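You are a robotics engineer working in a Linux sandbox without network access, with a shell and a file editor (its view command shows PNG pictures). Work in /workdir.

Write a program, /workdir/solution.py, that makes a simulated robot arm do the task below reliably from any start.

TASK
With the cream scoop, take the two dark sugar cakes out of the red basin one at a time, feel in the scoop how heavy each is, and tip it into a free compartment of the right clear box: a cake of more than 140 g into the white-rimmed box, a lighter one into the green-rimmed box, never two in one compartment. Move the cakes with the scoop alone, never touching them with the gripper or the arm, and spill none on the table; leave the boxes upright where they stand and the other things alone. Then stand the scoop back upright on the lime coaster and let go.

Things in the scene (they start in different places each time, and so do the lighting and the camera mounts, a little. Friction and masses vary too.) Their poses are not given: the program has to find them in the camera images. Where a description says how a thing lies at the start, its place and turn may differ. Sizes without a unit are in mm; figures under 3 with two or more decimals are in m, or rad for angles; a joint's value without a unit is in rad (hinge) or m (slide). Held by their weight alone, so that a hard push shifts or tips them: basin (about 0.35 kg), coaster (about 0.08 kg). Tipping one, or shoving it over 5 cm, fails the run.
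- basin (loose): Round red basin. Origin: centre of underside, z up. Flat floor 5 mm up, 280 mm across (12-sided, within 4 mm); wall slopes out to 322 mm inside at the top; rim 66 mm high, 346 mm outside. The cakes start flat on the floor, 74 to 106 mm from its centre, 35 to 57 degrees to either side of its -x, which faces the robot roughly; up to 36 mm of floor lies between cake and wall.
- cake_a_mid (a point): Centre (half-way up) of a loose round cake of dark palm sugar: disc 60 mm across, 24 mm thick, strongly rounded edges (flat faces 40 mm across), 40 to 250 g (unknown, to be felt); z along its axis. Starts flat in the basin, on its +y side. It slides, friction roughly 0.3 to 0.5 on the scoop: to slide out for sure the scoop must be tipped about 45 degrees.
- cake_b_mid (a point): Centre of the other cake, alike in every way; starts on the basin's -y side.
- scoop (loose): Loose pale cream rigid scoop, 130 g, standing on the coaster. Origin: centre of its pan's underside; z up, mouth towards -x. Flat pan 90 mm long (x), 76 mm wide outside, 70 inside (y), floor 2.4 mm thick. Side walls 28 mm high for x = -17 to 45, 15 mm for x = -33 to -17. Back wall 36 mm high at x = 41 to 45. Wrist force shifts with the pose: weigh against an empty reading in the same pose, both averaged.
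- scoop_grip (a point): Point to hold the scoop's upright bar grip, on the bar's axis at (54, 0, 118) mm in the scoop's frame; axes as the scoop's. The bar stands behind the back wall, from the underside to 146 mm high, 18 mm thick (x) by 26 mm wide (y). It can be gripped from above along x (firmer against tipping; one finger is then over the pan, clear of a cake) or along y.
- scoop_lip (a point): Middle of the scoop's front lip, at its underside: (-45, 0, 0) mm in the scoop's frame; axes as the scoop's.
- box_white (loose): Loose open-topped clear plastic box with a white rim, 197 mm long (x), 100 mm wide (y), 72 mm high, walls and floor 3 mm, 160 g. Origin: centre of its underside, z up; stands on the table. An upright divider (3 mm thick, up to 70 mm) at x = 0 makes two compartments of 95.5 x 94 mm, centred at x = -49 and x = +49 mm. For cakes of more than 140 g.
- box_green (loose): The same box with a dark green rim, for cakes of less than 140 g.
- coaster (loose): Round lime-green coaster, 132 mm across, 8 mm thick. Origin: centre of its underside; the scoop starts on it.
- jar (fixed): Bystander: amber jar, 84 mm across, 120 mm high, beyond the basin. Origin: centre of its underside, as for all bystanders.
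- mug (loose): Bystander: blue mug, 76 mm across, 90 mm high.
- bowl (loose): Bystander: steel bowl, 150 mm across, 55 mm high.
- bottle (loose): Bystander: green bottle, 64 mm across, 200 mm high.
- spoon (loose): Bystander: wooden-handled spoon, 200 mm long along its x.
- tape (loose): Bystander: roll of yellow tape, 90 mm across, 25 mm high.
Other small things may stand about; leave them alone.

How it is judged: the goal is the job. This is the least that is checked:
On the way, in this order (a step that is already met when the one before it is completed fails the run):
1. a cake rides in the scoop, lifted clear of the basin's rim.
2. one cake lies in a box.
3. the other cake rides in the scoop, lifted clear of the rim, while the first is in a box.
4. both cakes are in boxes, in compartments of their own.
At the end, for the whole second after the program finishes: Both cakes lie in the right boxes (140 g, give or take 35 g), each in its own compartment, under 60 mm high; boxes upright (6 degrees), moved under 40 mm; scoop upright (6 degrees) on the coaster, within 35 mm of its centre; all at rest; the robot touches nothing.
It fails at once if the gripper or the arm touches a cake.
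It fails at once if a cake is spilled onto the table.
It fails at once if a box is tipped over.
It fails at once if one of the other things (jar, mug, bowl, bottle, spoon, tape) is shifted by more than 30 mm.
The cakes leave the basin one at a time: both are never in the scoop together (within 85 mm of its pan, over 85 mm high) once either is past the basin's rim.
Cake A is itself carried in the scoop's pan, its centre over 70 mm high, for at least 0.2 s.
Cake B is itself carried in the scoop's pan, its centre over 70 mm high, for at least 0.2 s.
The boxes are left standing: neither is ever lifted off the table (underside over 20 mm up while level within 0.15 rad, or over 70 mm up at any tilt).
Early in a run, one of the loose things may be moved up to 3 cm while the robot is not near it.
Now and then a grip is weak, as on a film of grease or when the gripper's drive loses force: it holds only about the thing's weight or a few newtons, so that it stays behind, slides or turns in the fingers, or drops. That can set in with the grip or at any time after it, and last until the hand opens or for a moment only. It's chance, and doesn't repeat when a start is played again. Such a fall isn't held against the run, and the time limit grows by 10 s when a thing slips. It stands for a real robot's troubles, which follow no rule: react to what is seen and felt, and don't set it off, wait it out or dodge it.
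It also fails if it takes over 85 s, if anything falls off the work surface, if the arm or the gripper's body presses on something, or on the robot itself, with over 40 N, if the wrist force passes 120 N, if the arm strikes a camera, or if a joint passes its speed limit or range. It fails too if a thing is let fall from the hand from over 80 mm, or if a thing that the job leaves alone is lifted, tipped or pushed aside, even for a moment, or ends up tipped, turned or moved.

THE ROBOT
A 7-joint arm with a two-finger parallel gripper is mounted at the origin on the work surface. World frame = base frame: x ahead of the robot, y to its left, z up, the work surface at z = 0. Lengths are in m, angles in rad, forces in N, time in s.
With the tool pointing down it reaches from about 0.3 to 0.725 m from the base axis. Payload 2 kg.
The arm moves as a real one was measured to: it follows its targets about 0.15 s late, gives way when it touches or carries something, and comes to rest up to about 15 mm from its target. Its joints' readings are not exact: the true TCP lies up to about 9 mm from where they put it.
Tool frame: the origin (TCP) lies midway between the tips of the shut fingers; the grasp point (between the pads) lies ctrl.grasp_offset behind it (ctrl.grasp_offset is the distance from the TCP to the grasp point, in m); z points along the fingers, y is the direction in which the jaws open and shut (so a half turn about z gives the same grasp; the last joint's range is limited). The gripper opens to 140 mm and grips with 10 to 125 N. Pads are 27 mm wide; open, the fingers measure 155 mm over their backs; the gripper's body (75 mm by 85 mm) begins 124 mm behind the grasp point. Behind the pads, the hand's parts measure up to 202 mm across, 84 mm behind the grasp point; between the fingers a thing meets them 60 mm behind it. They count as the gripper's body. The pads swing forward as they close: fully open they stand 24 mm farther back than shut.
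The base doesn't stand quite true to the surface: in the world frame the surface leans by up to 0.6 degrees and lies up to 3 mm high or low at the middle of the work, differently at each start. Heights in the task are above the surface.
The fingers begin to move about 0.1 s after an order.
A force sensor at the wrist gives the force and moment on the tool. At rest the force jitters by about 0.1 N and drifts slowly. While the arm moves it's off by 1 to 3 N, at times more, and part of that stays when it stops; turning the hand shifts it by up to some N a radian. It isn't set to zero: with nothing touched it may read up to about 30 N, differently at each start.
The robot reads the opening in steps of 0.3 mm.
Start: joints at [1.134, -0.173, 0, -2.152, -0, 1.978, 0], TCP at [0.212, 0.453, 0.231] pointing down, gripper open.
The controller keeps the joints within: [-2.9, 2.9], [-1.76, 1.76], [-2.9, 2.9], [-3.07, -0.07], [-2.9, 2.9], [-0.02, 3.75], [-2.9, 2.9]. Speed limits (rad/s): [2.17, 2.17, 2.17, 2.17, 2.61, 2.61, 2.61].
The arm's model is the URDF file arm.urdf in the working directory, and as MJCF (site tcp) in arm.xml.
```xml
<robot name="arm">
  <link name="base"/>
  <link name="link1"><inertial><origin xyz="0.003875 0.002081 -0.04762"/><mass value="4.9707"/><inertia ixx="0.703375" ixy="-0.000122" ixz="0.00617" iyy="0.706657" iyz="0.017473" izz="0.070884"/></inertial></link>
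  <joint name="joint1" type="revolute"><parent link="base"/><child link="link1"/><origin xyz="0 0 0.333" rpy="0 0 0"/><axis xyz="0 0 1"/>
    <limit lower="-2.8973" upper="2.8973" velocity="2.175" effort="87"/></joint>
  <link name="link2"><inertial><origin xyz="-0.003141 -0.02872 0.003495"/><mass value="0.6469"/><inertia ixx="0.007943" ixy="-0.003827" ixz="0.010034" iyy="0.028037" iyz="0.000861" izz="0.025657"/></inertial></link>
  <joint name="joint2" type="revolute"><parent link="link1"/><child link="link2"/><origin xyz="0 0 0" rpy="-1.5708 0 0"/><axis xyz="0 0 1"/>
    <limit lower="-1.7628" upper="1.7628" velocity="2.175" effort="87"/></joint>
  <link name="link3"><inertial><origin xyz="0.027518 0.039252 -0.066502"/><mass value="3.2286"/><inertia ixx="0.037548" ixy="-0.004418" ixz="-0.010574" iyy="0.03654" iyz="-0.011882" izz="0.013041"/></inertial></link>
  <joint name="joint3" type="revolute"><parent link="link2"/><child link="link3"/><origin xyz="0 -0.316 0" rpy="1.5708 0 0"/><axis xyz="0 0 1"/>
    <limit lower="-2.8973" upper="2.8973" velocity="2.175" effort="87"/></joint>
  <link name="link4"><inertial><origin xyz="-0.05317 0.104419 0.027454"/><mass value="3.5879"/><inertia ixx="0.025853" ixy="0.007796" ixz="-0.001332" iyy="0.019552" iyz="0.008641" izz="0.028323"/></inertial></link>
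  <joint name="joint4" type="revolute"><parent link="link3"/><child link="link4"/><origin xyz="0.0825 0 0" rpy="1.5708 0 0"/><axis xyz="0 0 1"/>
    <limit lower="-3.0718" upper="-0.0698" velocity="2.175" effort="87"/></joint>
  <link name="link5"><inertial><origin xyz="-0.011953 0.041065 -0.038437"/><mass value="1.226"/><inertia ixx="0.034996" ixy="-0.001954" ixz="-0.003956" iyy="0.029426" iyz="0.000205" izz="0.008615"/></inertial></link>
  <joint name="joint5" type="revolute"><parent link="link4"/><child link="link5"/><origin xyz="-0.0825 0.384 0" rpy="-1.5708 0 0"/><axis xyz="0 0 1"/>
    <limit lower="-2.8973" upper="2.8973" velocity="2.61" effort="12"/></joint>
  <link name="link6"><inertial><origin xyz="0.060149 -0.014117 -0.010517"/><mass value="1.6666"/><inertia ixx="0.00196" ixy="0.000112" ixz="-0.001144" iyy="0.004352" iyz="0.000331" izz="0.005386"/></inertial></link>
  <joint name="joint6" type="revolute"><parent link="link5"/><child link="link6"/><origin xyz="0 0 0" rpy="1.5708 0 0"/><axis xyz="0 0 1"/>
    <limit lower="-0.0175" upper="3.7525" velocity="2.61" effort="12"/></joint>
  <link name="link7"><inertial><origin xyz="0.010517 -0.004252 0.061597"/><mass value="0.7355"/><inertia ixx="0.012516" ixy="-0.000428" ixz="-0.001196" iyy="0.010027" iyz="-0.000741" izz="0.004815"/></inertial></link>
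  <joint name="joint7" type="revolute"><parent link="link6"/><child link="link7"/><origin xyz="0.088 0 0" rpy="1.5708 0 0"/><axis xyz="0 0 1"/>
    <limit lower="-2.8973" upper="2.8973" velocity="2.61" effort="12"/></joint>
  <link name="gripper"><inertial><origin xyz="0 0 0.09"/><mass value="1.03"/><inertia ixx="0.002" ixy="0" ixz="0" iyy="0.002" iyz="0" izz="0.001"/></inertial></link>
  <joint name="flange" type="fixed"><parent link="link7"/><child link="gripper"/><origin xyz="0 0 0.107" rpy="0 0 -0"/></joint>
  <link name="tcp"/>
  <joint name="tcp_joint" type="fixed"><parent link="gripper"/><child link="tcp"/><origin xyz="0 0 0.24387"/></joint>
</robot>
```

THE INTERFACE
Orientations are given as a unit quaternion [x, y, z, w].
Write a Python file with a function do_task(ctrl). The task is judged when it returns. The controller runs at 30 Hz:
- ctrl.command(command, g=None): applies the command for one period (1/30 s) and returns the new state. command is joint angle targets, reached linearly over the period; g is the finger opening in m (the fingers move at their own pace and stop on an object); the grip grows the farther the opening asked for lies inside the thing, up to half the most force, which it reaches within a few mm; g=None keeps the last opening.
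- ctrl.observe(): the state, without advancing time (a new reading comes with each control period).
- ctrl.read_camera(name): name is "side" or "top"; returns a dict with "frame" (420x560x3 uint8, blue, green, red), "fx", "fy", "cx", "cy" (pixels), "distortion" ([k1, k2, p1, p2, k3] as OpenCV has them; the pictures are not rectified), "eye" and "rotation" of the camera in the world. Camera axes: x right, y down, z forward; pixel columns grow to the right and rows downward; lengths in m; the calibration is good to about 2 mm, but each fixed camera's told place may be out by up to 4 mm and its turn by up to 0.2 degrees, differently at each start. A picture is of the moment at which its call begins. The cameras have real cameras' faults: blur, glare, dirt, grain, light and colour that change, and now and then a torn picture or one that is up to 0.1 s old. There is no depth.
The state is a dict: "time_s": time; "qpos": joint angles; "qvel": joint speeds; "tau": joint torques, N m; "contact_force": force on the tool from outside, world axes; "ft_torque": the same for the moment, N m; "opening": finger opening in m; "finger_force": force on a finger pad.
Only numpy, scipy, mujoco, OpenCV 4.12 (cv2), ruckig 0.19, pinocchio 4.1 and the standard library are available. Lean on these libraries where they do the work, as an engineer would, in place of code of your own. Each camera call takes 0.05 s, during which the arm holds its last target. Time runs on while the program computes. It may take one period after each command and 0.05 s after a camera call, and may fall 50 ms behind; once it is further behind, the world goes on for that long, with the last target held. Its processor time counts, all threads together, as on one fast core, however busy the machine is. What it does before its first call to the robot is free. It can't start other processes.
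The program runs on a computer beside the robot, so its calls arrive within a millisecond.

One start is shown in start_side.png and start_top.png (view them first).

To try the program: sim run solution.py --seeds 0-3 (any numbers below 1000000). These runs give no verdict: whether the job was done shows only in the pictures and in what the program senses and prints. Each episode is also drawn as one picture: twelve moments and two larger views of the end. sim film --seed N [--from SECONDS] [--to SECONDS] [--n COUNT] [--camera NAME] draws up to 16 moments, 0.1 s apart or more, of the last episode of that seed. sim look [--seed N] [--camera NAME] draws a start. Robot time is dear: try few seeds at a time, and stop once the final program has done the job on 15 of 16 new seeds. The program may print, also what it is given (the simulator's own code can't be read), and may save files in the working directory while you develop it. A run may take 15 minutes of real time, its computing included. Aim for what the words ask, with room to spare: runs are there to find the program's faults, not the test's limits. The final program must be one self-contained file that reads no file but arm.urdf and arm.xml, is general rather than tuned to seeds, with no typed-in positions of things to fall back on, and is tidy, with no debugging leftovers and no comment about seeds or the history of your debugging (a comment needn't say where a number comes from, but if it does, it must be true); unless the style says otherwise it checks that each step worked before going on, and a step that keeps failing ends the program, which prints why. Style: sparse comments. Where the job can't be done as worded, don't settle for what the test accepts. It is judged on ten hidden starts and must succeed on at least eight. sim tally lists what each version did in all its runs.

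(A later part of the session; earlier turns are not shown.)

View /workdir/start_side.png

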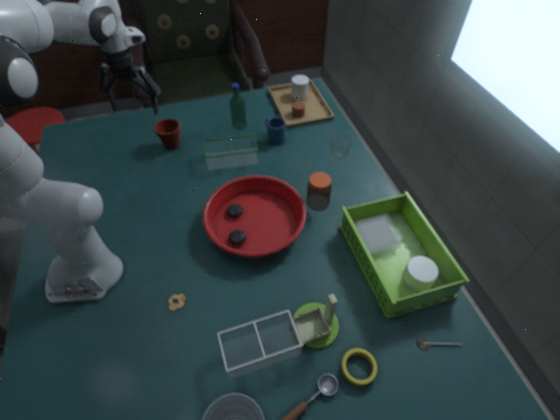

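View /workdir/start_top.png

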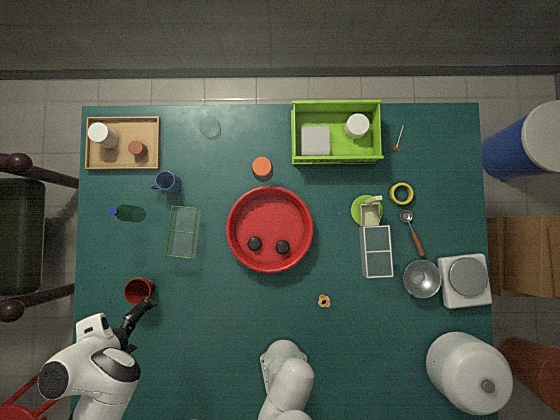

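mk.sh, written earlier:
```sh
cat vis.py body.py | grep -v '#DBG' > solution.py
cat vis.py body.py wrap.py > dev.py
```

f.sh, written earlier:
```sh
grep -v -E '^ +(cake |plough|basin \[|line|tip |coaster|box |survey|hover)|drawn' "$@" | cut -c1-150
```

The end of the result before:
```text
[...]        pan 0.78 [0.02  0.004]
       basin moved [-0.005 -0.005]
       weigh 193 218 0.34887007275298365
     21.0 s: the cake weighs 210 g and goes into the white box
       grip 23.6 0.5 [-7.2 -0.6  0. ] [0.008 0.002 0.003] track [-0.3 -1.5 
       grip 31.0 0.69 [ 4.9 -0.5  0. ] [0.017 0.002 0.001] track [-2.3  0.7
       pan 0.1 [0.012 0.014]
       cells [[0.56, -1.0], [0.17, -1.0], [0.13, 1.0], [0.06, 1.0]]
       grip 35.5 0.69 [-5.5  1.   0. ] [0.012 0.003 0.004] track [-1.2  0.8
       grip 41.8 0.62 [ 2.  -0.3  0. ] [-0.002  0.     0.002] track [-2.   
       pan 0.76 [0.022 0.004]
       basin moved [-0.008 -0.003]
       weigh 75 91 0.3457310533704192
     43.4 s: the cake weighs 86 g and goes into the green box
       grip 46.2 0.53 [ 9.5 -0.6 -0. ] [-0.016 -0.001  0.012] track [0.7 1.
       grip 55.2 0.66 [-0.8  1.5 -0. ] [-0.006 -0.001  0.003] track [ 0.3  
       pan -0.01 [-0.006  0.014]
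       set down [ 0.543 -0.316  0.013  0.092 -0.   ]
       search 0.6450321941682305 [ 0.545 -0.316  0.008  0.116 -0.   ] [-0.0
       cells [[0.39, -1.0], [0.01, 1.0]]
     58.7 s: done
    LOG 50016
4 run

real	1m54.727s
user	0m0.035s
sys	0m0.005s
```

```bash
cd /workdir && cat body.py && cat mk.sh f.sh w.py wrap.py
```

```bash
cd /workdir && cat vis.py; ls -t logs pics | head -40; sim tally | tail -30
```

```text


# ---------------------------------------------------------------- the arm

def lip_pose(x):
    """The scoop's pose for x = (lip x, y, z, yaw, pitch); a positive pitch lifts the mouth."""
    return pose(x[:3], x[3], x[4]) @ pose(-LIP)


def lip_coordinates(T, yaw_near=0.0):
    return np.r_[apply(T, LIP), yaw_near + wrap(yaw_of(T) - yaw_near), np.arcsin(-T[2, 0])]


def smooth(u):
    u = np.clip(u, 0, 1)
    return u ** 3 * (10 - 15 * u + 6 * u * u)


class Kinematics:
    def __init__(self):
        self.model = mujoco.MjModel.from_xml_path("arm.xml")
        self.data = mujoco.MjData(self.model)
        self.low, self.high = self.model.jnt_range.T

    def forward(self, q):
        self.data.qpos[:] = q
        mujoco.mj_kinematics(self.model, self.data)
        T = np.eye(4)
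        T[:3, :3], T[:3, 3] = self.data.site_xmat[0].reshape(3, 3), self.data.site_xpos[0]
        return T

    def jacobian(self):
        J = np.zeros((6, 7))
        mujoco.mj_comPos(self.model, self.data)
        mujoco.mj_jacSite(self.model, self.data, J[:3], J[3:], 0)
        return J

    def inverse(self, T, q, iterations=3):
        for _ in range(iterations):
            now = self.forward(q)
            J = self.jacobian()
            inverse = J.T @ np.linalg.inv(J @ J.T + 1e-4 * np.eye(6))
            posture = np.zeros(7)
            posture[2] = -0.3 * q[2]
            dq = inverse @ (np.r_[T[:3, 3] - now[:3, 3], turn_between(now, T)] - J @ posture) + posture
            q = np.clip(q + dq / max(1, np.abs(dq).max() / 0.3), self.low + 0.04, self.high - 0.04)
        return q

    def gravity(self, q):
        self.data.qpos[:], self.data.qvel[:] = q, 0
        mujoco.mj_forward(self.model, self.data)
        return self.data.qfrc_bias.copy()

    def lever(self, q, joint, point):
        """The torque that a joint needs to hold up one newton at point."""
        self.forward(q)
        return np.cross(self.data.xaxis[joint], point - self.data.xanchor[joint])[2]

    def servo_target(self, q, speed, acceleration, trim):
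        """The target with which the arm's impedance servo gives this motion, offset by trim at the tool."""
        model, data = self.model, self.data
        data.qpos[:], data.qvel[:] = q, 0
        mujoco.mj_forward(model, data)
        inertia, J = np.zeros(7), np.zeros((6, 7))
        mujoco.mj_mulM(model, data, inertia, acceleration)
        mujoco.mj_jacBody(model, data, J[:3], J[3:], model.body("gripper").id)
        stiffness = np.diag(JOINT_STIFFNESS) + J.T * FLANGE_STIFFNESS @ J
        damping = np.diag(JOINT_DAMPING) + J.T * FLANGE_DAMPING @ J
        torque = inertia + damping @ speed + JOINT_FRICTION * np.tanh(speed / 0.015)
        J = self.jacobian()
        target = q + np.linalg.solve(stiffness, torque) + J.T @ np.linalg.solve(J @ J.T + 1e-3 * np.eye(6), trim)
        return np.clip(target, self.low + 0.01, self.high - 0.01)

    def hides(self, q, eye, point, radius):
        """Whether the arm, the fingers aside, comes between an eye and a patch round point."""
        self.forward(q)
        joints = self.data.xpos[1:]
        joints = np.vstack([joints, (joints[-1] + self.data.site_xpos[0]) / 2])
        links = np.linspace(joints[:-1], joints[1:], 6).reshape(-1, 3) - eye
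        ray = (point - eye) / np.linalg.norm(point - eye)
        depth = links @ ray
        gap = np.linalg.norm(links - depth[:, None] * ray, axis=1)
        return bool((gap < 0.075 + radius * depth / np.linalg.norm(point - eye)).any())


class Arm:
    """Moves the scoop's lip, whether the scoop is held or only about to be."""

    def __init__(self, ctrl):
        self.ctrl, self.kin = ctrl, Kinematics()
        self.state = ctrl.observe()
        self.nominal_grip = np.eye(4)
        self.nominal_grip[:3, :3] = [[0, 1, 0], [1, 0, 0], [0, 0, -1]]
        self.nominal_grip[:3, 3] = (BAR_X, 0, GRIP_Z - ctrl.grasp_offset)
        self.grip = self.nominal_grip
        self.error = np.zeros(3)  # where the cameras see the tool, less where the joints put it
        self.doubt = np.eye(3) * 0.006 ** 2
        self.last_seen = np.r_[WORK_CENTRE, 0]
        self.sent = np.array(self.state["qpos"])
        self.joints = deque([self.sent] * 3, maxlen=3)
        self.target = self.kin.forward(self.sent)
        self.recent = deque([self.target] * 5, maxlen=5)
        self.trim = np.zeros(6)
        self.opening = None
        self.holding = False
        self.wary = False  # whether a weak grip interrupts the motion
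        self.weak_periods = 0

    def tool(self):
        return self.kin.forward(self.state["qpos"])

    def scoop(self, tool=None):
        return shifted((self.tool() if tool is None else tool) @ np.linalg.inv(self.grip), self.error)

    def tool_for(self, x):
        return shifted(lip_pose(x), -self.error) @ self.grip

    def lip_target(self):
        return lip_coordinates(self.scoop(self.target))

    def forget_grip(self):
        self.grip = self.nominal_grip
        self.doubt[2, :] = self.doubt[:, 2] = 0
        self.doubt[2, 2] = 0.008 ** 2

    def correct(self, off):
        """Kalman update that shares a seen offset between the arm's error and the bar's place on the pads."""
        here = self.scoop()
        self.doubt[:2, :2] += np.eye(2) * (0.002 ** 2 + (0.015 * np.linalg.norm(here[:3, 3] - self.last_seen)) ** 2)
        H = np.c_[np.eye(2), here[:2, 1]]
        gain = self.doubt @ H.T @ np.linalg.inv(H @ self.doubt @ H.T + 0.001 ** 2 * np.eye(2))
        change = gain @ off[:2]
        self.doubt -= gain @ H @ self.doubt
        self.error = self.error + (*change[:2], off[2])
        self.grip = shifted(self.grip, (0, -change[2], 0))
        self.last_seen = here[:3, 3]

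    def step(self, target=None, trim=1.0):
        """One period. The trim integrates away the error that the feed-forward leaves."""
        if target is None:
            self.joints.append(self.joints[-1])
        else:
            self.target = target
            self.joints.append(self.kin.inverse(target, self.joints[-1]))
        due, now = self.recent[1], self.tool()
        self.recent.append(self.target)
        error = np.r_[due[:3, 3] - now[:3, 3], turn_between(now, due)]
        error -= np.clip(error, -DEADBAND, DEADBAND)
        travel = np.linalg.norm(self.target[:3, 3] - due[:3, 3]) + 0.2 * np.linalg.norm(turn_between(due, self.target))
        self.trim = np.clip(self.trim + trim * 0.1 / (1 + (travel / 0.015) ** 2) * error, -TRIM_LIMIT, TRIM_LIMIT)
        before, q, after = self.joints
        change = self.kin.servo_target(q, (after - before) / (2 * DT), (after - 2 * q + before) / DT ** 2,
                                       self.trim) - self.sent
        self.sent = self.sent + change / max(1, np.abs(change).max() / (2.0 * DT))
        self.state = self.ctrl.command(self.sent, self.opening)
        self.weak_periods = self.weak_periods + 1 if self.state["finger_force"] < FIRM_GRIP else 0
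        if self.holding and self.state["opening"] < 0.010:
            self.holding = self.wary = False
            self.brake()
            raise Slip("the scoop has left the fingers")
        if self.wary and self.weak_periods >= 3:
            self.wary = False
            self.brake()
            raise Slip("the grip has lost its force")

    def brake(self):
        q, speed = self.joints[-1], self.joints[-1] - self.joints[-2]
        for share in np.linspace(1, 0, 8):
            q = q + share * speed
            self.step(self.kin.forward(q), trim=0)

    def wait(self, seconds, trim=1.0):
        """Holds the target and returns the mean force."""
        forces = []
        for _ in range(round(seconds / DT)):
            self.step(trim=trim)
            forces.append(self.state["contact_force"])
        return np.mean(forces, 0)

    def move(self, *legs, overlap=0.35):
        """Runs through (lip coordinates, seconds) legs, each starting before the last has ended."""
        start = last = self.lip_target()
        parts, end, before = [], 0.0, 0.0
        for x, seconds in legs:
            begin = end - overlap * min(seconds, before)
            parts.append((x - last, begin, seconds))
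            last, end, before = x, begin + seconds, seconds
        path = lambda t: self.tool_for(start + sum(d * smooth((t - t0) / span) for d, t0, span in parts))
        times = np.linspace(0, end, 25)
        joints = list(itertools.accumulate(times[1:], lambda q, t: self.kin.inverse(path(t), q), initial=self.joints[-1]))
        haste = (np.abs(np.diff(joints, axis=0)) / times[1] / MAX_JOINT_SPEED).max(1)
        slowing = gaussian_filter1d(maximum_filter1d(np.maximum(haste, 1), 5), 1.5)
        clock = PchipInterpolator(np.r_[0, np.cumsum(slowing * times[1])], times)
        for t in np.arange(DT, clock.x[-1] + DT, DT):
            self.step(path(clock(min(t, clock.x[-1]))))
        self.wait(0.1)

    def time_to(self, x, origin=None):
        d = x - (self.lip_target() if origin is None else origin)
        return max(0.6, 2.7 * np.sqrt(np.linalg.norm(d[:3])), 1.4 * abs(d[3]))

    def touch_down(self, depth, speed=0.025):
        """Lowers the scoop until it bears on something; returns the upward force read before, or None."""
        free = self.wait(0.2)[2]
        start, bearing = self.target, 0
        for t in np.arange(DT, depth / speed + 0.15, DT):
            self.step(shifted(start, (0, 0, -speed * (np.hypot(t, 0.15) - 0.15))), trim=ALL_BUT_Z)
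            bearing = bearing + 1 if self.state["contact_force"][2] - free > 2.0 else 0
            if bearing == 2:
                self.wait(0.15, trim=0)
                return free
        return None

    def set_fingers(self, opening):
        self.opening = opening
        for k in range(45):
            before = self.state["opening"]
            self.step(trim=0)
            if k > 8 and abs(self.state["opening"] - before) < 0.0002:
                return

    def can_follow(self, path):
        q = self.kin.inverse(self.tool_for(path[0]), self.joints[-1], 15)
        for x in path:
            T = self.tool_for(x)
            q = self.kin.inverse(T, q, 10)
            cramped = (np.minimum(q - self.kin.low, self.kin.high - q) < JOINT_MARGIN).any()
            wrist_singular = q[5] > 2.8
            if cramped or wrist_singular or np.linalg.norm(self.kin.forward(q)[:3, 3] - T[:3, 3]) > 0.003:
                return False
        return True


# ---------------------------------------------------------------- the job

class Job:
    def __init__(self, ctrl):
        self.ctrl, self.arm = ctrl, Arm(ctrl)
        self.shift = {"top": np.zeros(3), "side": np.zeros(3)}
        self.filled = []  # the compartments that hold a cake
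        self.tare = self.mass = None  # of the cake in hand
        self.aimed = None  # the box over which a cake was last tipped, until it is seen there
        self.tips = 0

    def say(self, text):
        print(f"{self.arm.state['time_s']:5.1f} s: {text}")

    def view(self, name):
        return View([self.ctrl.read_camera(name) for _ in range(3)], self.shift[name])

    def clear(self, views, xy, radius):
        return [v for v in views if not self.arm.kin.hides(self.arm.state["qpos"], v.eye, np.r_[xy, 0.04], radius)]

    # ---- looking

    def survey(self):
        for _ in range(TRIES):
            views = top, side = self.view("top"), self.view("side")
            score, from_top = find_basin(top)
            side_score, from_side = find_basin(side, from_top)
            if min(score, side_score) < 0.4 or np.linalg.norm(from_side - from_top) > 0.02:
                missing = "basin"
                continue
            # Both cameras' told places are a little out: make them agree on the basin.
            self.basin = (from_top + from_side) / 2
            self.basin_start = self.basin  #DBG
            for name, view, seen in (("top", top, from_top), ("side", side, from_side)):
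                self.shift[name][:2] += self.basin - seen
                view.eye[:2] += self.basin - seen
            cakes = find_cakes(top, self.basin)
            white = find_box(views, white_lines)
            green = find_box(views, green_lines, allowed=farther(white[1], 0.1))
            self.boxes = {"white": white[1:], "green": green[1:]}
            coaster_score, self.coaster = find_coaster(views)
            scoop_score, self.scoop = find_scoop(views, self.coaster, COASTER_H, 0.035)
            print("   survey", from_side - from_top, self.basin, cakes, white, green, coaster_score, self.coaster, scoop_score, lip_coordinates(self.scoop))  #DBG
            found = {"cakes": len(cakes) == 2, "white box": white[0] > 0.2, "green box": green[0] > 0.2,
                     "coaster": coaster_score > 0.25, "scoop": scoop_score > 0.35}
            missing = ", ".join(name for name, ok in found.items() if not ok)
            if not missing:
                self.home_yaw = yaw_of(self.scoop)
                return
        raise Failure(f"cannot find the {missing}")

    def update_basin(self, views):
        clear = self.clear(views, self.basin, 0.05) or views[-1:]
        seen = [xy for score, xy in (find_basin(v, self.basin) for v in clear) if score > 0.4]
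        print("   basin", seen)  #DBG
        if seen:
            self.basin = np.mean(seen, 0)

    def update_boxes(self, views):
        for colour, lines in (("white", white_lines), ("green", green_lines)):
            clear = self.clear(views, self.boxes[colour][0], 0.04)
            score, xy, yaw = find_box(clear or views, lines, self.boxes[colour])
            print("   box", colour, len(clear), round(score, 2), xy - self.boxes[colour][0], yaw - self.boxes[colour][1])  #DBG
            if score > (0.2 if clear else 0.35):
                self.boxes[colour] = xy, yaw

    def update_coaster(self, views):
        score, xy = find_coaster(self.clear(views, self.coaster, 0.04) or views, self.coaster)
        print("   coaster", round(score, 2), xy - self.coaster)  #DBG
        if score > 0.3:
            self.coaster = xy

    def cell(self, colour, end):
        xy, yaw = self.boxes[colour]
        return xy + end * CELL_X * heading(yaw)

    def free_ends(self, colour):
        return sorted((end for end in (-1, 1) if (colour, end) not in self.filled),
                      key=lambda end: np.linalg.norm(self.cell(colour, end)))

    def confirm_delivery(self):
        """Looks for the cake in the box it was taken to, and notes its compartment."""
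        colour = self.aimed
        for _ in range(TRIES):
            views = self.view("top"), self.view("side")
            seen = [(cake_in_cell(v, self.cell(colour, end)), end) for end in self.free_ends(colour)
                    for v in self.clear(views, self.cell(colour, end), 0.03) or views[-1:]]
            print("   cells", np.round(seen, 2).tolist())  #DBG
            score, end = max(seen)
            if score > 0.17:
                self.filled.append((colour, end))
                self.tare = self.mass = self.aimed = None
< truncated lines 326-416 >
...put_back(self):
        self.arm.move((self.coaster_spot(COASTER_H + 0.014), 1.0))
        self.set_down(COASTER_H)
        self.withdraw()
        self.search_scoop()

    def scoop_is_home(self):
        return np.linalg.norm(self.scoop[:2, 3] - self.coaster) < 0.025

    def recover(self):
        """Gets the scoop standing free again, and finds it."""
        arm = self.arm
        arm.wary = False
        if arm.holding:
            try:
                self.park()
            except Slip as reason:
                self.say(reason)
        if arm.opening != OPEN:
            self.scoop = arm.scoop()
            arm.set_fingers(OPEN)
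            self.withdraw()
        self.search_scoop()

    def park(self):
        """Sets the scoop down in the basin or on the coaster, whichever is nearer."""
        arm = self.arm
        here = arm.lip_target()
        to_basin, to_coaster = (np.linalg.norm(arm.scoop()[:2, 3] - xy) for xy in (self.basin, self.coaster))
        in_basin = to_basin < max(to_coaster, BASIN_FLOOR_R)
        if here[2] < BASIN_RIM_Z or to_basin < 0.07 or to_coaster < 0.025:
            low = np.r_[here[:2], np.clip(here[2], 0.01, 0.055), here[3], 0]
            arm.move((low, arm.time_to(low)))
        else:
            # The scoop may hang lower than it did, so it crosses the rims higher.
            spot = np.r_[self.basin, 0.055, 0, 0] if in_basin else self.coaster_spot(0.055)
            up, over = np.r_[here[:2], CARRY_Z + 0.02, here[3], 0], np.r_[spot[:2], CARRY_Z + 0.02, spot[3:]]
            arm.move((up, 0.6), (over, arm.time_to(over)), (spot, 1.1), overlap=0.45)
        self.set_down(BASIN_FLOOR_Z if in_basin else COASTER_H)

    def surface(self, xy):
        if np.linalg.norm(xy - self.coaster) < COASTER_R:
            return COASTER_H
        return BASIN_FLOOR_Z if np.linalg.norm(xy - self.basin) < BASIN_FLOOR_R else 0.0

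    def search_scoop(self):
        """Finds the scoop where it was let go; failing that, moves the arm aside and looks farther round."""
        near = self.scoop[:2, 3]
        score, T = find_scoop([self.view("side")], near, self.surface(near), 0.028, yaw_of(self.scoop))
        print("   search", score, lip_coordinates(T), T[:2, 3] - self.coaster)  #DBG
        if score < 0.44 or self.surface(T[:2, 3]) != self.surface(near):
            self.withdraw()
            aside = np.r_[WORK_CENTRE[0] - 0.08, near[1] + (0.35 if near[1] < 0.12 else -0.4), 0.18, 0, 0]
            self.arm.move((aside, self.arm.time_to(aside)))
            views = self.view("top"), self.view("side")
            self.update_basin(views)
            self.update_coaster(views)
            views = self.clear(views, near, 0.05) or views
            _, T = find_scoop(views, near, self.surface(near), 0.14)
            score, T = find_scoop(views, T[:2, 3], self.surface(T[:2, 3]), 0.014, yaw_of(T))
            print("   wide search", len(views), score, lip_coordinates(T))  #DBG
            if score < 0.5:
                raise Failure("cannot find the scoop standing upright")
        self.scoop = T

    # ---- the cakes

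    def read_load(self):
        """Downward wrist force and elbow torque over one slow bob, so that friction cancels between up and down."""
        arm, states = self.arm, []
        start = arm.target
        for u in np.linspace(0, 1.12, 44):
            arm.step(shifted(start, (0, 0, 0.012 * np.sin(np.pi * min(u, 1)) ** 2)), trim=0)
            states.append(arm.state)
        states.sort(key=lambda s: s["qvel"][ELBOW])
        torques = [s["tau"][ELBOW] - arm.kin.gravity(s["qpos"])[ELBOW] for s in states[:10] + states[-10:]]
        return np.array([-np.mean([s["contact_force"][2] for s in states]), np.mean(torques)])

    def weigh(self, depth):
        force, torque = self.read_load() - self.tare
        lever = self.arm.kin.lever(self.arm.state["qpos"], ELBOW, apply(self.arm.scoop(), LIP + (depth, 0, 0.014)))
        print("   weigh", round(force / 9.81e-3), round(torque / lever / 9.81e-3), lever)  #DBG
        # The elbow's torque scatters less than the wrist's force.
        return (0.3 * force + 0.7 * torque / lever) / 9.81

    def sweep_line(self, cake):
        """Lip coordinates in front of a cake and at the wall behind it."""
        out = cake - self.basin
        radial = np.arctan2(-out[1], -out[0])
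        for turn in np.arange(0, 0.6, 0.04):
            yaw = radial - np.sign(radial) * turn
            ahead = -heading(yaw)
            beside = abs(out[0] * ahead[1] - out[1] * ahead[0])
            reach = np.sqrt((BASIN_FLOOR_R - 0.004) ** 2 - beside ** 2) - out @ ahead
            start = np.r_[cake - (CAKE_R + 0.014) * ahead, BASIN_FLOOR_Z, yaw, SWEEP_PITCH]
            end = np.r_[cake + reach * ahead, start[2:]]
            fits = np.linalg.norm(start[:2] - 0.108 * ahead - self.basin) < BASIN_FLOOR_R
            if fits and self.arm.can_follow([start, end + [0, 0, 0, np.sign(yaw) * WAG, 0]]):
                print("   line", out, yaw, turn)  #DBG
                return start, end
        raise Failure("the cake lies where the scoop cannot sweep")

    def plough(self, goal, seconds, force, wags=0):
        """Slides the lip along the floor to goal, holding the wrist's upward force, and wags it in yaw."""
        arm = self.arm
        start = arm.lip_target()
        way = np.r_[goal[:2] - start[:2], 0, 0, 0]
        for u in np.linspace(0, 1, round(seconds / DT) + 1)[1:]:
            x = start + way * (u - 0.6 * np.sin(2 * np.pi * u) / (2 * np.pi))
            x[3] += WAG * np.sin(2 * np.pi * wags * u) * smooth(min(u, 1 - u) * seconds / 0.25)
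            arm.trim[2] += 0.0001 * np.clip(arm.state["contact_force"][2] - force, -8, 8)
            arm.step(arm.tool_for(x), trim=0.3 * ALL_BUT_Z)
            if apply(arm.scoop(), LIP)[2] < BASIN_FLOOR_Z - 0.012:
                raise Slip("the bar slides up in the fingers")
        print("   plough", (apply(arm.scoop(), LIP) - goal[:3]).round(4), round(arm.state["contact_force"][2] - force, 1), arm.trim, arm.state["opening"], round(arm.state["finger_force"], 1))  #DBG

    def sweep(self, start, end):
        """Works the lip under the cake, with the basin's wall as a stop.

        The basin slides more easily than a heavy cake rides up. Pressing the lip down weights the basin, and
        wagging the lip makes the drags of its two corners cancel.
        """
        arm = self.arm
        arm.move((start + [0, 0, 0.011, 0, 0], arm.time_to(start)))
        free = arm.touch_down(0.03)
        sunk = BASIN_FLOOR_Z - apply(arm.scoop(), LIP)[2]
        print("   sunk", sunk)  #DBG
        if free is None or abs(sunk) > 0.013:
            raise Slip("the scoop touches down at the wrong height")
        arm.error[2] += sunk
        self.check_grip(self.view("side"), doubt=0.003)
        trim, basin = arm.trim[2], self.basin
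        back = np.r_[heading(end[3]), 0, 0, 0]
        to_wall = (start - end) @ back - 0.056
        try:
            self.plough(start - max(to_wall, 0.004) * back, 0.6 + 10 * max(to_wall, 0), free + PRESS)
            self.plough(end + 0.03 * back, 1.6, free + PRESS, wags=2.5)
            self.update_basin([self.view("side")])
            if np.linalg.norm(self.basin - basin) < 0.015:
                self.plough(end, 1.3, free + PRESS, wags=2)
        finally:
            arm.trim[2] = trim
        arm.wait(0.2, trim=0)
        raised = arm.lip_target() + 0.005 * back
        raised[2], raised[4] = WEIGH_Z, CARRY_PITCH
        arm.move((raised, 0.8), (self.scale, arm.time_to(self.scale, raised)))
        arm.wait(0.15)

    def look_in_basin(self, adopt):
        """From the weighing pose: how deep a cake lies in the pan, if one does, and where the others are."""
        side = self.view("side")
        scoop = self.check_grip(side, adopt=adopt)
        self.update_basin([side])
        pan_and_hand = [(-0.025, 0, 0.015), (0.015, 0, 0.015)] + [(BAR_X, 0, z) for z in np.arange(0, 0.21, 0.03)]
        cakes = find_cakes(side, self.basin, apply(scoop, pan_and_hand))
        return cake_in_pan(side, scoop), sorted(cakes, key=lambda c: np.linalg.norm(c - side.eye[:2]))

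    def load_cake(self):
        """Goes to the basin and takes a cake into the pan, if one is left, and weighs it."""
        if self.tare is None or self.mass is not None:
            self.scale = np.r_[self.basin + (0.008, 0), WEIGH_Z, 0, CARRY_PITCH]
        self.go_to(self.scale)
        depth, cakes = self.look_in_basin(adopt=True)
        if depth is None:
            lost = self.mass is not None and not (self.aimed and self.confirm_delivery())
            if lost and len(cakes) < 2 - len(self.filled):
                raise Failure("a cake is neither in the scoop, nor in the basin, nor in its box")
            self.mass = self.aimed = None
            if len(self.filled) == 2:
                return
            self.tare = self.read_load()
        for attempt in range(TRIES + 1):
            if depth is not None and depth > 0.007:
                break
            if attempt == TRIES:
                raise Failure("cannot get the cake into the scoop")
            if depth is not None:
                self.say("the cake hangs over the lip")
                self.sweep(*self.sweep_line(self.basin + 0.11 * self.outward))
            elif cakes:
                self.outward = (cakes[0] - self.basin) / np.linalg.norm(cakes[0] - self.basin)
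                self.sweep(*self.sweep_line(cakes[0]))
            depth, cakes = self.look_in_basin(adopt=False)
            print("   basin moved", self.basin - self.basin_start)  #DBG
        if self.mass is None:
            self.mass = self.weigh(depth)

    def plan_tipping(self, colour):
        """A free compartment and a path that tips into it, as square to the box as the arm allows."""
        for turn, end in itertools.product((0, -0.2, 0.2, -1.57, -1.35, -0.4, 0.4, -1.1, -0.7, 0.7),
                                           self.free_ends(colour)):
            yaw = self.boxes[colour][1] + turn
            lip = self.cell(colour, end) + 0.042 * heading(yaw)
            path = [np.r_[lip, BOX_H + clearance, yaw, pitch]
                    for clearance, pitch in ((0.043, 0), (0.024, -0.2), (0.010, -0.5), (0.010, TIP_PITCH))]
            if self.arm.can_follow(path):
                return end, path
        raise Failure(f"cannot tip into the {colour} box")

    def deliver(self):
        arm = self.arm
        colour = "white" if self.mass > HEAVY else "green"
        self.say(f"the cake weighs {self.mass * 1000:.0f} g and goes into the {colour} box")
        views = self.view("top"), self.view("side")
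        self.update_boxes(views)
        self.update_coaster(views)
        end, (level, low, sliding, steep) = self.plan_tipping(colour)
        # With its mouth towards the robot, the hand does not hide the scoop from the side camera.
        yaw = self.boxes[colour][1]
        above = np.r_[self.cell(colour, end) + 0.02 * heading(yaw), CARRY_Z, yaw, 0.04]
        print("   tip", end, low, self.cell(colour, end))  #DBG
        self.go_to(above)
        self.check_grip(self.view("side"))
        self.aimed, self.tips = colour, self.tips + 1
        arm.wary = False  # once begun, tipping is the quickest way to be rid of the cake
        arm.move((level, arm.time_to(level)), (low, 0.8), (sliding, 1.7), (steep, 0.9), overlap=0.5)
        arm.wait(0.2)
        arm.move((np.r_[low[:2], CARRY_Z, low[3], -0.15], 1.3))
        arm.wary = True

    def work(self):
        """Carries on from wherever the job stands until the scoop is put back."""
        self.pick_up()
        while len(self.filled) + bool(self.aimed) < 2 or not self.empty_over_coaster():
            if len(self.filled) == 2 or self.tips > TRIES:
                raise Failure("the scoop does not come empty")
            self.load_cake()
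            if self.mass is not None:
                self.deliver()
        self.put_back()
        if self.aimed and not self.confirm_delivery():
            raise Failure("cannot see the last cake in its box")

    def run(self):
        self.survey()
        for _ in range(TRIES + 2):
            try:
                self.work()
            except Slip as reason:
                self.say(reason)
                self.recover()
            if self.filled and self.scoop_is_home() and (len(self.filled) == 2 or self.aimed and self.confirm_delivery()):
                self.withdraw()
                return
        raise Failure("the scoop keeps slipping")


def do_task(ctrl):
    job = Job(ctrl)
    try:
        job.run()
        job.say("done")
    except Failure as reason:
        job.say(f"stopped: {reason}")
cat vis.py body.py | grep -v '#DBG' > solution.py
cat vis.py body.py wrap.py > dev.py
grep -v -E '^ +(cake |plough|basin \[|line|tip |coaster|box |survey|hover)|drawn' "$@" | cut -c1-150
import sys,pickle,glob
from dev import *
K=Kinematics(); M,D=K.model,K.data
G=np.eye(4); G[:3,:3]=[[0,1,0],[1,0,0],[0,0,-1]]; G[:3,3]=(BAR_X,0,GRIP_Z-.0188)
for f in sys.argv[1:]:
  try: L,_=pickle.load(open(f'logs/{f}.pkl','rb'))
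  except Exception: continue
  X=np.array([lip_coordinates(K.forward(l['qpos'])@np.linalg.inv(G)) for l in L]); z=X[:,2]; print(f)
  for i in range(25,len(L)-25):
    if z[i]==z[i-22:i+22].max() and .007<z[i]-z[i-22]<.016 and .006<z[i]-z[i+20]<.016 and np.ptp(X[i-20:i+20,0])<.004 and .05<z[i]<.075:
      S=L[i-22:i+22]; r=[];Jz=[]
      for l in S:
        D.qpos[:]=l['qpos'];D.qvel[:]=0;mujoco.mj_forward(M,D);r.append(l['tau']-D.qfrc_bias);Jz.append(K.jacobian()[2])
      r=np.array(r); qd=np.array([l['qvel'] for l in S]); Jz=np.mean(Jz,0); o=[]
      for j in(1,3,5):
        th=.4*abs(qd[:,j]).max(); o.append((r[qd[:,j]>th,j].mean()+r[qd[:,j]<-th,j].mean())/2)
      dz=np.gradient(z[i-22:i+22]); w=abs(dz)>.4*abs(dz).max(); P=(r*qd).sum(1); vz=qd@Jz
      print('  %.1f'%L[i]['time_s'],'F %.2f'%-np.mean([l['contact_force'][2] for l in S]),'tau',np.array(o),'as F',(np.array(o)/Jz[[1,3,5]])[:2],'My %.3f'%np.mean([l['ft_torque'][1] for l in S]),'pitch %.3f'%X[i-22:i+22,4].mean(),'qdmax',abs(qd).max(0)[[1,3,5]])


import pickle, traceback
np.set_printoptions(precision=3, suppress=True, linewidth=250, legacy='1.25')
_real = do_task
class _Proxy:
    def __init__(s, c): s.c = c; s.grasp_offset = c.grasp_offset; s.L = []; s.P = []
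    def observe(s): return s.c.observe()
    def command(s, q, g=None):
        g = _hook(s, g)
        st = s.c.command(q, g); s.L.append(dict(st, cmd=np.array(q), g=g)); return st
    def read_camera(s, n):
        r = s.c.read_camera(n); s.P.append((n, s.c.observe(), r)); return r
def _hook(s, g): return g
def do_task(ctrl):
    p = _Proxy(ctrl)
    try: _real(p)
    except Exception: print(traceback.format_exc())
    finally:
        k = abs(hash(p.P[0][2]['eye'][0])) % 100000
        print('LOG', k); pickle.dump((p.L, [(n, o, dict(r, frame=p.P[i - i % 3][2]['frame'])) for i, (n, o, r) in enumerate(p.P)]), open(f'/workdir/logs/{k}.pkl', 'wb'))
```

```text
"""Scoops the two sugar cakes out of the basin, weighs each and tips it into its box."""
import itertools
from collections import deque

import cv2
import mujoco
import numpy as np
from scipy.interpolate import PchipInterpolator
from scipy.ndimage import gaussian_filter1d, maximum_filter1d
from scipy.spatial.transform import Rotation

cv2.setNumThreads(1)

BASIN_RIM_R, BASIN_RIM_Z, BASIN_FLOOR_R, BASIN_FLOOR_Z = 0.173, 0.066, 0.140, 0.005
CAKE_R, CAKE_H = 0.030, 0.024
BOX_L, BOX_W, BOX_H, CELL_X = 0.197, 0.100, 0.072, 0.049
COASTER_R, COASTER_H = 0.066, 0.008
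LIP = np.array([-0.045, 0.0, 0.0])
SCOOP_PARTS = np.array([  # x, y and z ranges of floor, side walls, back wall and bar
    [[-45, 45], [-38, 38], [0, 2.4]],
    [[-17, 45], [35, 38], [0, 28]], [[-17, 45], [-38, -35], [0, 28]],
    [[-33, -17], [35, 38], [0, 15]], [[-33, -17], [-38, -35], [0, 15]],
    [[41, 45], [-38, 38], [0, 36]],
    [[45, 63], [-13, 13], [0, 146]]]) / 1000
SCOOP_CORNERS = np.array([list(itertools.product(*part)) for part in SCOOP_PARTS])
BAR_X = 0.054
HEAVY = 0.140
CAKE_SEEN = 0.3

DT = 1 / 30
TRIES = 3
ELBOW = 3
GRIP_Z, OPEN = 0.110, 0.075
CARRY_Z, WEIGH_Z = 0.125, 0.048
CARRY_PITCH, SWEEP_PITCH, TIP_PITCH = 0.08, -0.10, -0.80
PRESS, WAG = 15.0, 0.11
FIRM_GRIP = 50.0
MAX_JOINT_SPEED = np.array([1.2, 1.1, 1.2, 0.85, 1.2, 1.2, 1.6])
# The arm's servo, fitted to its recorded torques.
JOINT_STIFFNESS = np.array([40, 30, 50, 25, 35, 25, 10])
JOINT_DAMPING = np.array([6.3, 6.5, 6.5, 6.0, 3.3, 2.2, 1.2])
JOINT_FRICTION = np.array([1.0, 0.9, 0.8, 1.1, 0.85, 0.7, 0.33])
FLANGE_STIFFNESS = np.array([750] * 3 + [15] * 3)
FLANGE_DAMPING = np.array([35] * 3 + [2] * 3)
JOINT_MARGIN = np.array([0.2, 0.2, 0.2, 0.2, 0.2, 0.2, 0.07])
DEADBAND = np.array([0.0005] * 3 + [0.003] * 3)
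TRIM_LIMIT = np.array([0.02] * 3 + [0.07] * 3)
ALL_BUT_Z = np.array([1, 1, 0, 1, 1, 1])
WORK_CENTRE, WORK_HALF = (0.48, 0.0), (0.34, 0.62)


class Failure(Exception):
    """A step has kept failing."""


class Slip(Exception):
    """The scoop no longer sits in the hand as it should."""


# ---------------------------------------------------------------- geometry

def pose(p=(0, 0, 0), yaw=0.0, pitch=0.0, roll=0.0):
    T = np.eye(4)
    T[:3, :3] = Rotation.from_euler("ZYX", [yaw, pitch, roll]).as_matrix()
    T[:3, 3] = p
    return T


def apply(T, points):
    return np.asarray(points) @ T[:3, :3].T + T[:3, 3]


def shifted(T, d):
    T = T.copy()
    T[:3, 3] += d
    return T


def yaw_of(T):
    return np.arctan2(-T[0, 1], T[1, 1])


def wrap(angle):
    return (angle + np.pi) % (2 * np.pi) - np.pi


def heading(yaw):
    return np.array([np.cos(yaw), np.sin(yaw)])


def turn_between(A, B):
    return Rotation.from_matrix(B[:3, :3] @ A[:3, :3].T).as_rotvec()


# ---------------------------------------------------------------- vision

class View:
    """The median of a few pictures from one camera, with its projection."""

    def __init__(self, shots, shift=(0, 0, 0)):
        s = shots[0]
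        frames = [shot["frame"] for shot in shots]
        image = frames[0]
        if len(frames) == 3:
            a, b, c = frames
            image = np.maximum(np.minimum(a, b), np.minimum(np.maximum(a, b), c))
        self.image = image.astype(np.float32)
        self.eye = np.asarray(s["eye"]) + shift
        self.R = Rotation.from_quat(s["rotation"]).as_matrix()
        self.f, self.c = np.array([s["fx"], s["fy"]]), np.array([s["cx"], s["cy"]])
        self.distortion = np.asarray(s["distortion"])

    def project(self, points):
        p = (points - self.eye) @ self.R
        xy = p[..., :2] / p[..., 2:]
        if self.distortion.any():
            k1, k2, p1, p2, k3 = self.distortion
            r2 = (xy ** 2).sum(-1, keepdims=True)
            xy = (xy * (1 + r2 * (k1 + r2 * (k2 + r2 * k3)) + 2 * (xy @ [p2, p1])[..., None])
                  + r2 * [p2, p1])
        return xy * self.f + self.c

    def sample(self, uv):
        return cv2.remap(self.image, uv.astype(np.float32), None, cv2.INTER_LINEAR,
                         borderMode=cv2.BORDER_REPLICATE)

    def plan(self, z, centre, half, step):
        """The picture laid onto the plane at height z; rows run along x, columns along y."""
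        x, y = grid(half, step)
        return self.sample(self.project(np.dstack([x + centre[0], y + centre[1], np.full_like(x, z)])))


def grid(half, step):
    nx, ny = np.round(np.broadcast_to(half, 2) / step).astype(int)
    return np.mgrid[-nx:nx + 1, -ny:ny + 1] * step


def log_colours(image):
    return cv2.split(np.log(image + 12))


def ramp(x, lo, hi):
    return np.clip((x - lo) / (hi - lo), 0, 1)


def ridges(x, step):
    n = int(0.022 / step) | 1
    x = cv2.GaussianBlur(x, (0, 0), 0.002 / step)
    return cv2.morphologyEx(x, cv2.MORPH_TOPHAT, cv2.getStructuringElement(cv2.MORPH_ELLIPSE, (n, n)))


def redness(image, step):
    b, g, r = log_colours(image)
    return ramp(r - np.maximum(g, b), -0.1, 0.35)


def limeness(image, step):
    b, g, r = log_colours(image)
    return ramp(np.minimum(g, r + 0.25) - b, 0.0, 0.45) * ramp(g - r, -0.15, -0.03)


def darkness(image, step):
    red = image[..., 2] - 0.5 * image[..., 1]
    return ramp(red / max(np.percentile(red, 65), 1), 0.85, 0.3)


def white_lines(image, step):
    return np.tanh(ridges(log_colours(image)[2], step) / 0.5)


def green_lines(image, step):
    b, g, r = log_colours(image)
    return np.tanh(ridges(g - 0.75 * b - 0.25 * r, step) / 0.12)


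def contrast(inside, outside):
    return (inside / inside.sum() - outside / outside.sum()).astype(np.float32)


def disc(radius, inner, outer, omit=(0, 0)):
    """Template of a round edge, less the arc that faces the direction omit."""
    def template(step, yaw):
        x, y = grid(radius + outer + step, step)
        r = np.hypot(x, y)
        arc = x * omit[0] + y * omit[1] <= 0.3 * r
        within = lambda edge: arc * ramp(r, edge + step / 2, edge - step / 2)
        return contrast(within(radius) - within(radius - inner), within(radius + outer) - within(radius))
    return template


def box_rim(step, yaw):
    x, y = grid(0.125, step)
    u, v = np.abs(x * np.cos(yaw) + y * np.sin(yaw)), np.abs(y * np.cos(yaw) - x * np.sin(yaw))
    outline = np.maximum(u - (BOX_L / 2 - 0.0015), v - (BOX_W / 2 - 0.0015))
    d = np.where(outline < 0, np.minimum(-outline, u), outline)
    return contrast(np.exp(-(d / 0.004) ** 2), np.exp(-((d - 0.012) / 0.004) ** 2))


def peak(scores):
    """Best score and its sub-pixel offset from the middle of the map."""
    at = np.array(np.unravel_index(scores.argmax(), scores.shape))
    fine = at.astype(float)
    for axis, e in enumerate(np.eye(2, dtype=int)):
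        if 0 < at[axis] < scores.shape[axis] - 1:
            a, b, c = (scores[tuple(at + k * e)] for k in (-1, 0, 1))
            fine[axis] += 0.5 * (c - a) / max(2 * b - a - c, 1e-9)
    return float(scores.max()), fine - (np.array(scores.shape) - 1) / 2


def match(views, feature, template, z, centre, reach, step, yaws=(0.0,), allowed=None):
    """Best (score, xy, yaw) of a flat template at height z within reach of centre."""
    margin = (template(step, 0.0).shape[0] - 1) / 2 * step
    reach = np.round(np.broadcast_to(reach, 2) / step) * step
    seen = np.mean([feature(v.plan(z, centre, reach + margin, step), step) for v in views], 0)
    mask = 1 if allowed is None else allowed(np.dstack(grid(reach, step)) + centre)
    found = [(*peak(cv2.matchTemplate(seen.astype(np.float32), template(step, yaw), cv2.TM_CCORR) * mask), yaw)
             for yaw in yaws]
    score, offset, yaw = max(found, key=lambda f: f[0])
    return score, centre + offset * step, yaw


def farther(point, distance):
    return lambda xy: np.linalg.norm(xy - point, axis=-1) > distance


def find_basin(view, near=None):
    if near is None:
        near = match([view], redness, disc(BASIN_RIM_R, 0.1, 0.03), BASIN_RIM_Z, WORK_CENTRE, WORK_HALF, 0.008)[1]
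    # Seen at a slant, the outside of the near wall hides where the rim ends.
    to_eye = view.eye[:2] - near
    slant = np.linalg.norm(to_eye)
    rim = disc(BASIN_RIM_R, 0.012, 0.012, to_eye / slant * (slant > 0.4))
    return match([view], redness, rim, BASIN_RIM_Z, near, 0.045, 0.003)[:2]


def find_coaster(views, near=None):
    ring = disc(COASTER_R, 0.012, 0.012)
    if near is None:
        near = match(views, limeness, ring, COASTER_H, WORK_CENTRE, WORK_HALF, 0.005)[1]
    return match(views, limeness, ring, COASTER_H, near, 0.045, 0.002)[:2]


def find_box(views, lines, near=None, allowed=None):
    if near is None:
        near = match(views, lines, box_rim, BOX_H, WORK_CENTRE, WORK_HALF, 0.005,
                     np.radians(np.arange(-90, 90, 5)), allowed)[1:]
    else:
        near = match(views, lines, box_rim, BOX_H, near[0], 0.045, 0.004, near[1] + np.radians(np.arange(-20, 21, 4)))[1:]
    return match(views, lines, box_rim, BOX_H, near[0], 0.01, 0.0025, near[1] + np.radians(np.arange(-4, 5)))


def best_cake(view, centres):
    """Score and index of the centre at which the picture best shows the dark outline of a flat cake."""
    to_eye = view.eye - centres.mean(0)
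    slant = to_eye[:2] / to_eye[2]
    normals = heading(np.arange(32) * np.pi / 16).T
    lean = (normals @ slant)[:, None]
    # The rounded edge, thrown onto the level plane through the centre along the line of sight.
    outline = 0.02 * normals + 0.01 * (normals + lean * slant) / np.hypot(1, lean) + 0.002 * np.sign(lean) * slant
    core, inside, outside = (np.log(view.sample(view.project(centres[:, None] + np.c_[outline + d * normals, 0 * lean]))
                                    + 20) for d in (-0.014, -0.005, 0.005))
    grey = ramp((core[..., 2] - core[..., 1]).mean(1), 0.5, 0.25)
    scores = np.tanh((outside - inside)[..., 2] / 0.5).mean(1) * grey
    return scores.max(), scores.argmax()


def find_cakes(view, basin, in_front=()):
    """The cakes on the basin's floor, passing over whatever is seen round the points in_front."""
    z = BASIN_FLOOR_Z + CAKE_H / 2
    taken = [(view.eye + (p - view.eye) * (z - view.eye[2]) / (p[2] - view.eye[2]))[:2] for p in in_front]
    cakes = []
    for _ in range(2):
        allowed = lambda xy: ~farther(basin, 0.125)(xy) & np.all([farther(c, 0.045)(xy) for c in taken + cakes], 0)
        _, xy, _ = match([view], darkness, disc(CAKE_R, 0.02, 0.01), z, basin, 0.13, 0.004, allowed=allowed)
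        centres = np.mgrid[-0.01:0.0101:0.001, -0.01:0.0101:0.001, 0:1].reshape(3, -1).T + (*xy, z)
        score, best = best_cake(view, centres)
        print("   cake", round(score, 2), centres[best, :2])  #DBG
        if score > CAKE_SEEN:
            cakes.append(centres[best, :2])
    return cakes


def cake_in_pan(view, T):
    """How far the centre of the cake in the pan lies behind the lip, or None if there is none."""
    places = np.mgrid[-0.006:0.058:0.002, -0.014:0.015:0.002, 0.0144:1].reshape(3, -1).T
    score, best = best_cake(view, apply(T, LIP + places))
    print("   pan", round(score, 2), places[best, :2])  #DBG
    return places[best, 0] if score > CAKE_SEEN else None


def cake_in_cell(view, cell):
    dark = lambda image, step: -np.log(image.mean(-1) + 12)
    return match([view], dark, disc(0.024, 0.024, 0.018), 0.018, cell, 0.024, 0.003)[0]


def scoop_edges():
    points, tangents = [], []
    for corners in SCOOP_CORNERS:
        for a, b in itertools.combinations(corners, 2):
            length = np.linalg.norm(b - a)
            if np.count_nonzero(b - a) == 1 and length > 0.005:
                n = round(length / 0.006)
                points += [a + (b - a) * (k + 0.5) / n for k in range(n)]
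                tangents += [(b - a) / length] * n
    return np.array(points), np.array(tangents)


EDGE_POINTS, EDGE_TANGENTS = scoop_edges()


def silhouette(view, T, top):
    """Points of the scoop's outline below the height top, with their outward normals in the picture."""
    corners = view.project(apply(T, SCOOP_CORNERS))
    origin = corners.min((0, 1)) - 3
    mask = np.zeros((4 * (corners.max((0, 1)) + 3 - origin)).astype(int)[::-1], np.uint8)
    for part in corners:
        cv2.fillConvexPoly(mask, cv2.convexHull(np.round(4 * (part - origin)).astype(np.int32)), 1)
    uv = view.project(apply(T, EDGE_POINTS))
    along = view.project(apply(T, EDGE_POINTS + 0.001 * EDGE_TANGENTS)) - uv
    normals = along[:, ::-1] * [1, -1] / (np.linalg.norm(along, axis=1, keepdims=True) + 1e-9)
    ahead, behind = (mask[tuple(np.round(4 * (uv + s * normals - origin)).astype(int).T[::-1])].astype(int)
                     for s in (0.5, -0.5))
    outward = behind - ahead
    # The near wall's outside mirrors its surroundings, so its top edge stands in for its foot.
    eye = apply(np.linalg.inv(T), view.eye)
    x, y, z = EDGE_POINTS.T
    if abs(eye[1]) > 0.15 * abs(eye[2]):
        near_wall = np.isclose(y, np.sign(eye[1]) * 0.038) & (x > -0.033)
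        down = view.project(apply(T, EDGE_POINTS - (0, 0, 0.001))) - uv
        crease = (EDGE_TANGENTS[:, 0] != 0) & (z > 0.01)
        outward = np.where(near_wall, crease * np.sign((down * normals).sum(1)), outward)
    keep = (outward != 0) & (z < top)
    return EDGE_POINTS[keep], (normals * outward[:, None])[keep]


def outline_score(view, world_points, normals, width):
    """How well each candidate outline parts cream inside from something else outside, 0 to 1."""
    uv = view.project(world_points)
    deep, inside, outside = (np.log(view.sample(uv + s * normals) + 60) for s in (-width - 1, -width, width))
    edge = np.linalg.norm(inside - outside, axis=-1)
    b, g, r = np.moveaxis(deep, -1, 0)
    cream = ramp(np.abs(r - g), 0.35, 0.12) * ramp(g - b, 0.55, 0.28) * ramp(r - b, -0.3, -0.05)
    paler = np.where(inside.min(-1) > outside.min(-1), 1.0, 0.5)
    return (edge / (edge + 0.2) * (0.3 + 0.7 * cream) * paler).mean(-1)


def fit_scoop(views, T, spread, top=1.0, rounds=7, pivot=(0, 0, 0)):
    """Refines the scoop's pose; spread is the doubt in world x, y, z and in turns about the scoop's axes."""
    rng = np.random.default_rng(0)
    spread, pivot = np.asarray(spread, float), np.asarray(pivot, float)

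    def poses(d):
        R = T[:3, :3] @ Rotation.from_rotvec(d[:, 3:]).as_matrix()
        return R, apply(T, pivot) + d[:, :3] - R @ pivot

    mean, root, fitted = np.zeros(6), np.eye(6), T.copy()
    for k in range(rounds):
        tries = mean + rng.standard_normal((160, 6)) @ root.T
        tries[0] = mean
        R, p = poses(tries * spread)
        scores = 0
        for view in views:
            points, normals = silhouette(view, fitted, top)
            world = points @ R.transpose(0, 2, 1) + p[:, None]
            scores += outline_score(view, world, normals, 2.0 if k < 2 else 1.2) / len(views)
        best = np.argsort(0.004 * (tries ** 2).sum(1) - scores)[:16]
        mean = tries[best].mean(0)
        root = np.linalg.cholesky(0.8 * np.cov(tries[best].T) + 0.2 * root @ root.T)
        fitted[:3, :3], fitted[:3, 3] = (x[0] for x in poses(mean[None] * spread))
    return float(scores[best].mean()), fitted


def find_scoop(views, near, z, reach, yaw_near=None):
    """Pose of the scoop standing upright at height z within reach of near."""
    offsets = np.dstack([*grid(reach, 0.007), grid(reach, 0.007)[0] * 0]).reshape(-1, 1, 3)
    found = []
    for yaw in np.radians(np.arange(0, 360, 12)) if yaw_near is None else yaw_near + np.radians([-24, -12, 0, 12, 24]):
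        T = pose((*near, z), yaw)
        scores = 0
        for view in views:
            points, normals = silhouette(view, T, 1.0)
            scores += outline_score(view, apply(T, points[::3]) + offsets, normals[::3], 2.0)
        found.append((scores.max(), shifted(T, offsets[scores.argmax(), 0])))
    found.sort(key=lambda f: -f[0])
    return max((fit_scoop(views, T, [0.005, 0.005, 0.001, 0, 0, 0.1], rounds=5) for _, T in found[:3]),
               key=lambda f: f[0])
pics:
film_43_12.png
film_43_11.png
film_43_10.png
film_43_9.png
film_39_5.png
film_39_4.png
film_39_3.png
part_1_8.png
part_0_5.png
film_36_8.png
film_36_7.png
film_36_6.png
film_36_5.png
film_36_3.png
film_31_8.png
film_31_7.png
film_31_6.png
film_31_5.png
film_31_4.png
film_31_3.png
film_25_3.png
film_25_1.png
film_22_3.png
film_22_2.png
film_22_1.png
film_22_0.png
film_18_3.png
film_18_2.png
film_18_1.png
film_15_2.png
film_15_1.png
film_13_0.png
look_6.png
look_5.png
look_4.png
look_3.png
look_2.png
look_1.png

version 1, grab.py: 12 runs, on seeds 0-11; peak wrist force 0 N, highest fall 0 mm, largest shift of a thing to be left alone 0 mm
version 2, exp1.py: 1 runs, on seeds 0; peak wrist force 6 N, highest fall 1 mm, largest shift of a thing to be left alone 0 mm
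version 3, dev.py: 2 runs, on seeds 1-2; peak wrist force 22 N, highest fall 29 mm, largest shift of a thing to be left alone 44 mm
version 4, dev.py: 3 runs, on seeds 1-3; peak wrist force 5 N, highest fall 36 mm, largest shift of a thing to be left alone 52 mm
version 5, exp2.py: 4 runs, on seeds 0-3; peak wrist force 14 N, highest fall 0 mm, largest shift of a thing to be left alone 23 mm
version 6, dev.py: 3 runs, on seeds 1,3-4; peak wrist force 17 N, highest fall 32 mm, largest shift of a thing to be left alone 12 mm
version 7, dev.py: 6 runs, on seeds 3-8; peak wrist force 17 N, highest fall 41 mm, largest shift of a thing to be left alone 8 mm
version 8, devi.py: 5 runs, on seeds 3,5-8; peak wrist force 18 N, highest fall 87 mm, largest shift of a thing to be left alone 10 mm
version 9, devi.py: 3 runs, on seeds 3-5; peak wrist force 39 N, highest fall 34 mm, largest shift of a thing to be left alone 25 mm
version 10, dev.py: 4 runs, on seeds 9-12; peak wrist force 18 N, highest fall 41 mm, largest shift of a thing to be left alone 9 mm
The program as it stands hasn't run.
```

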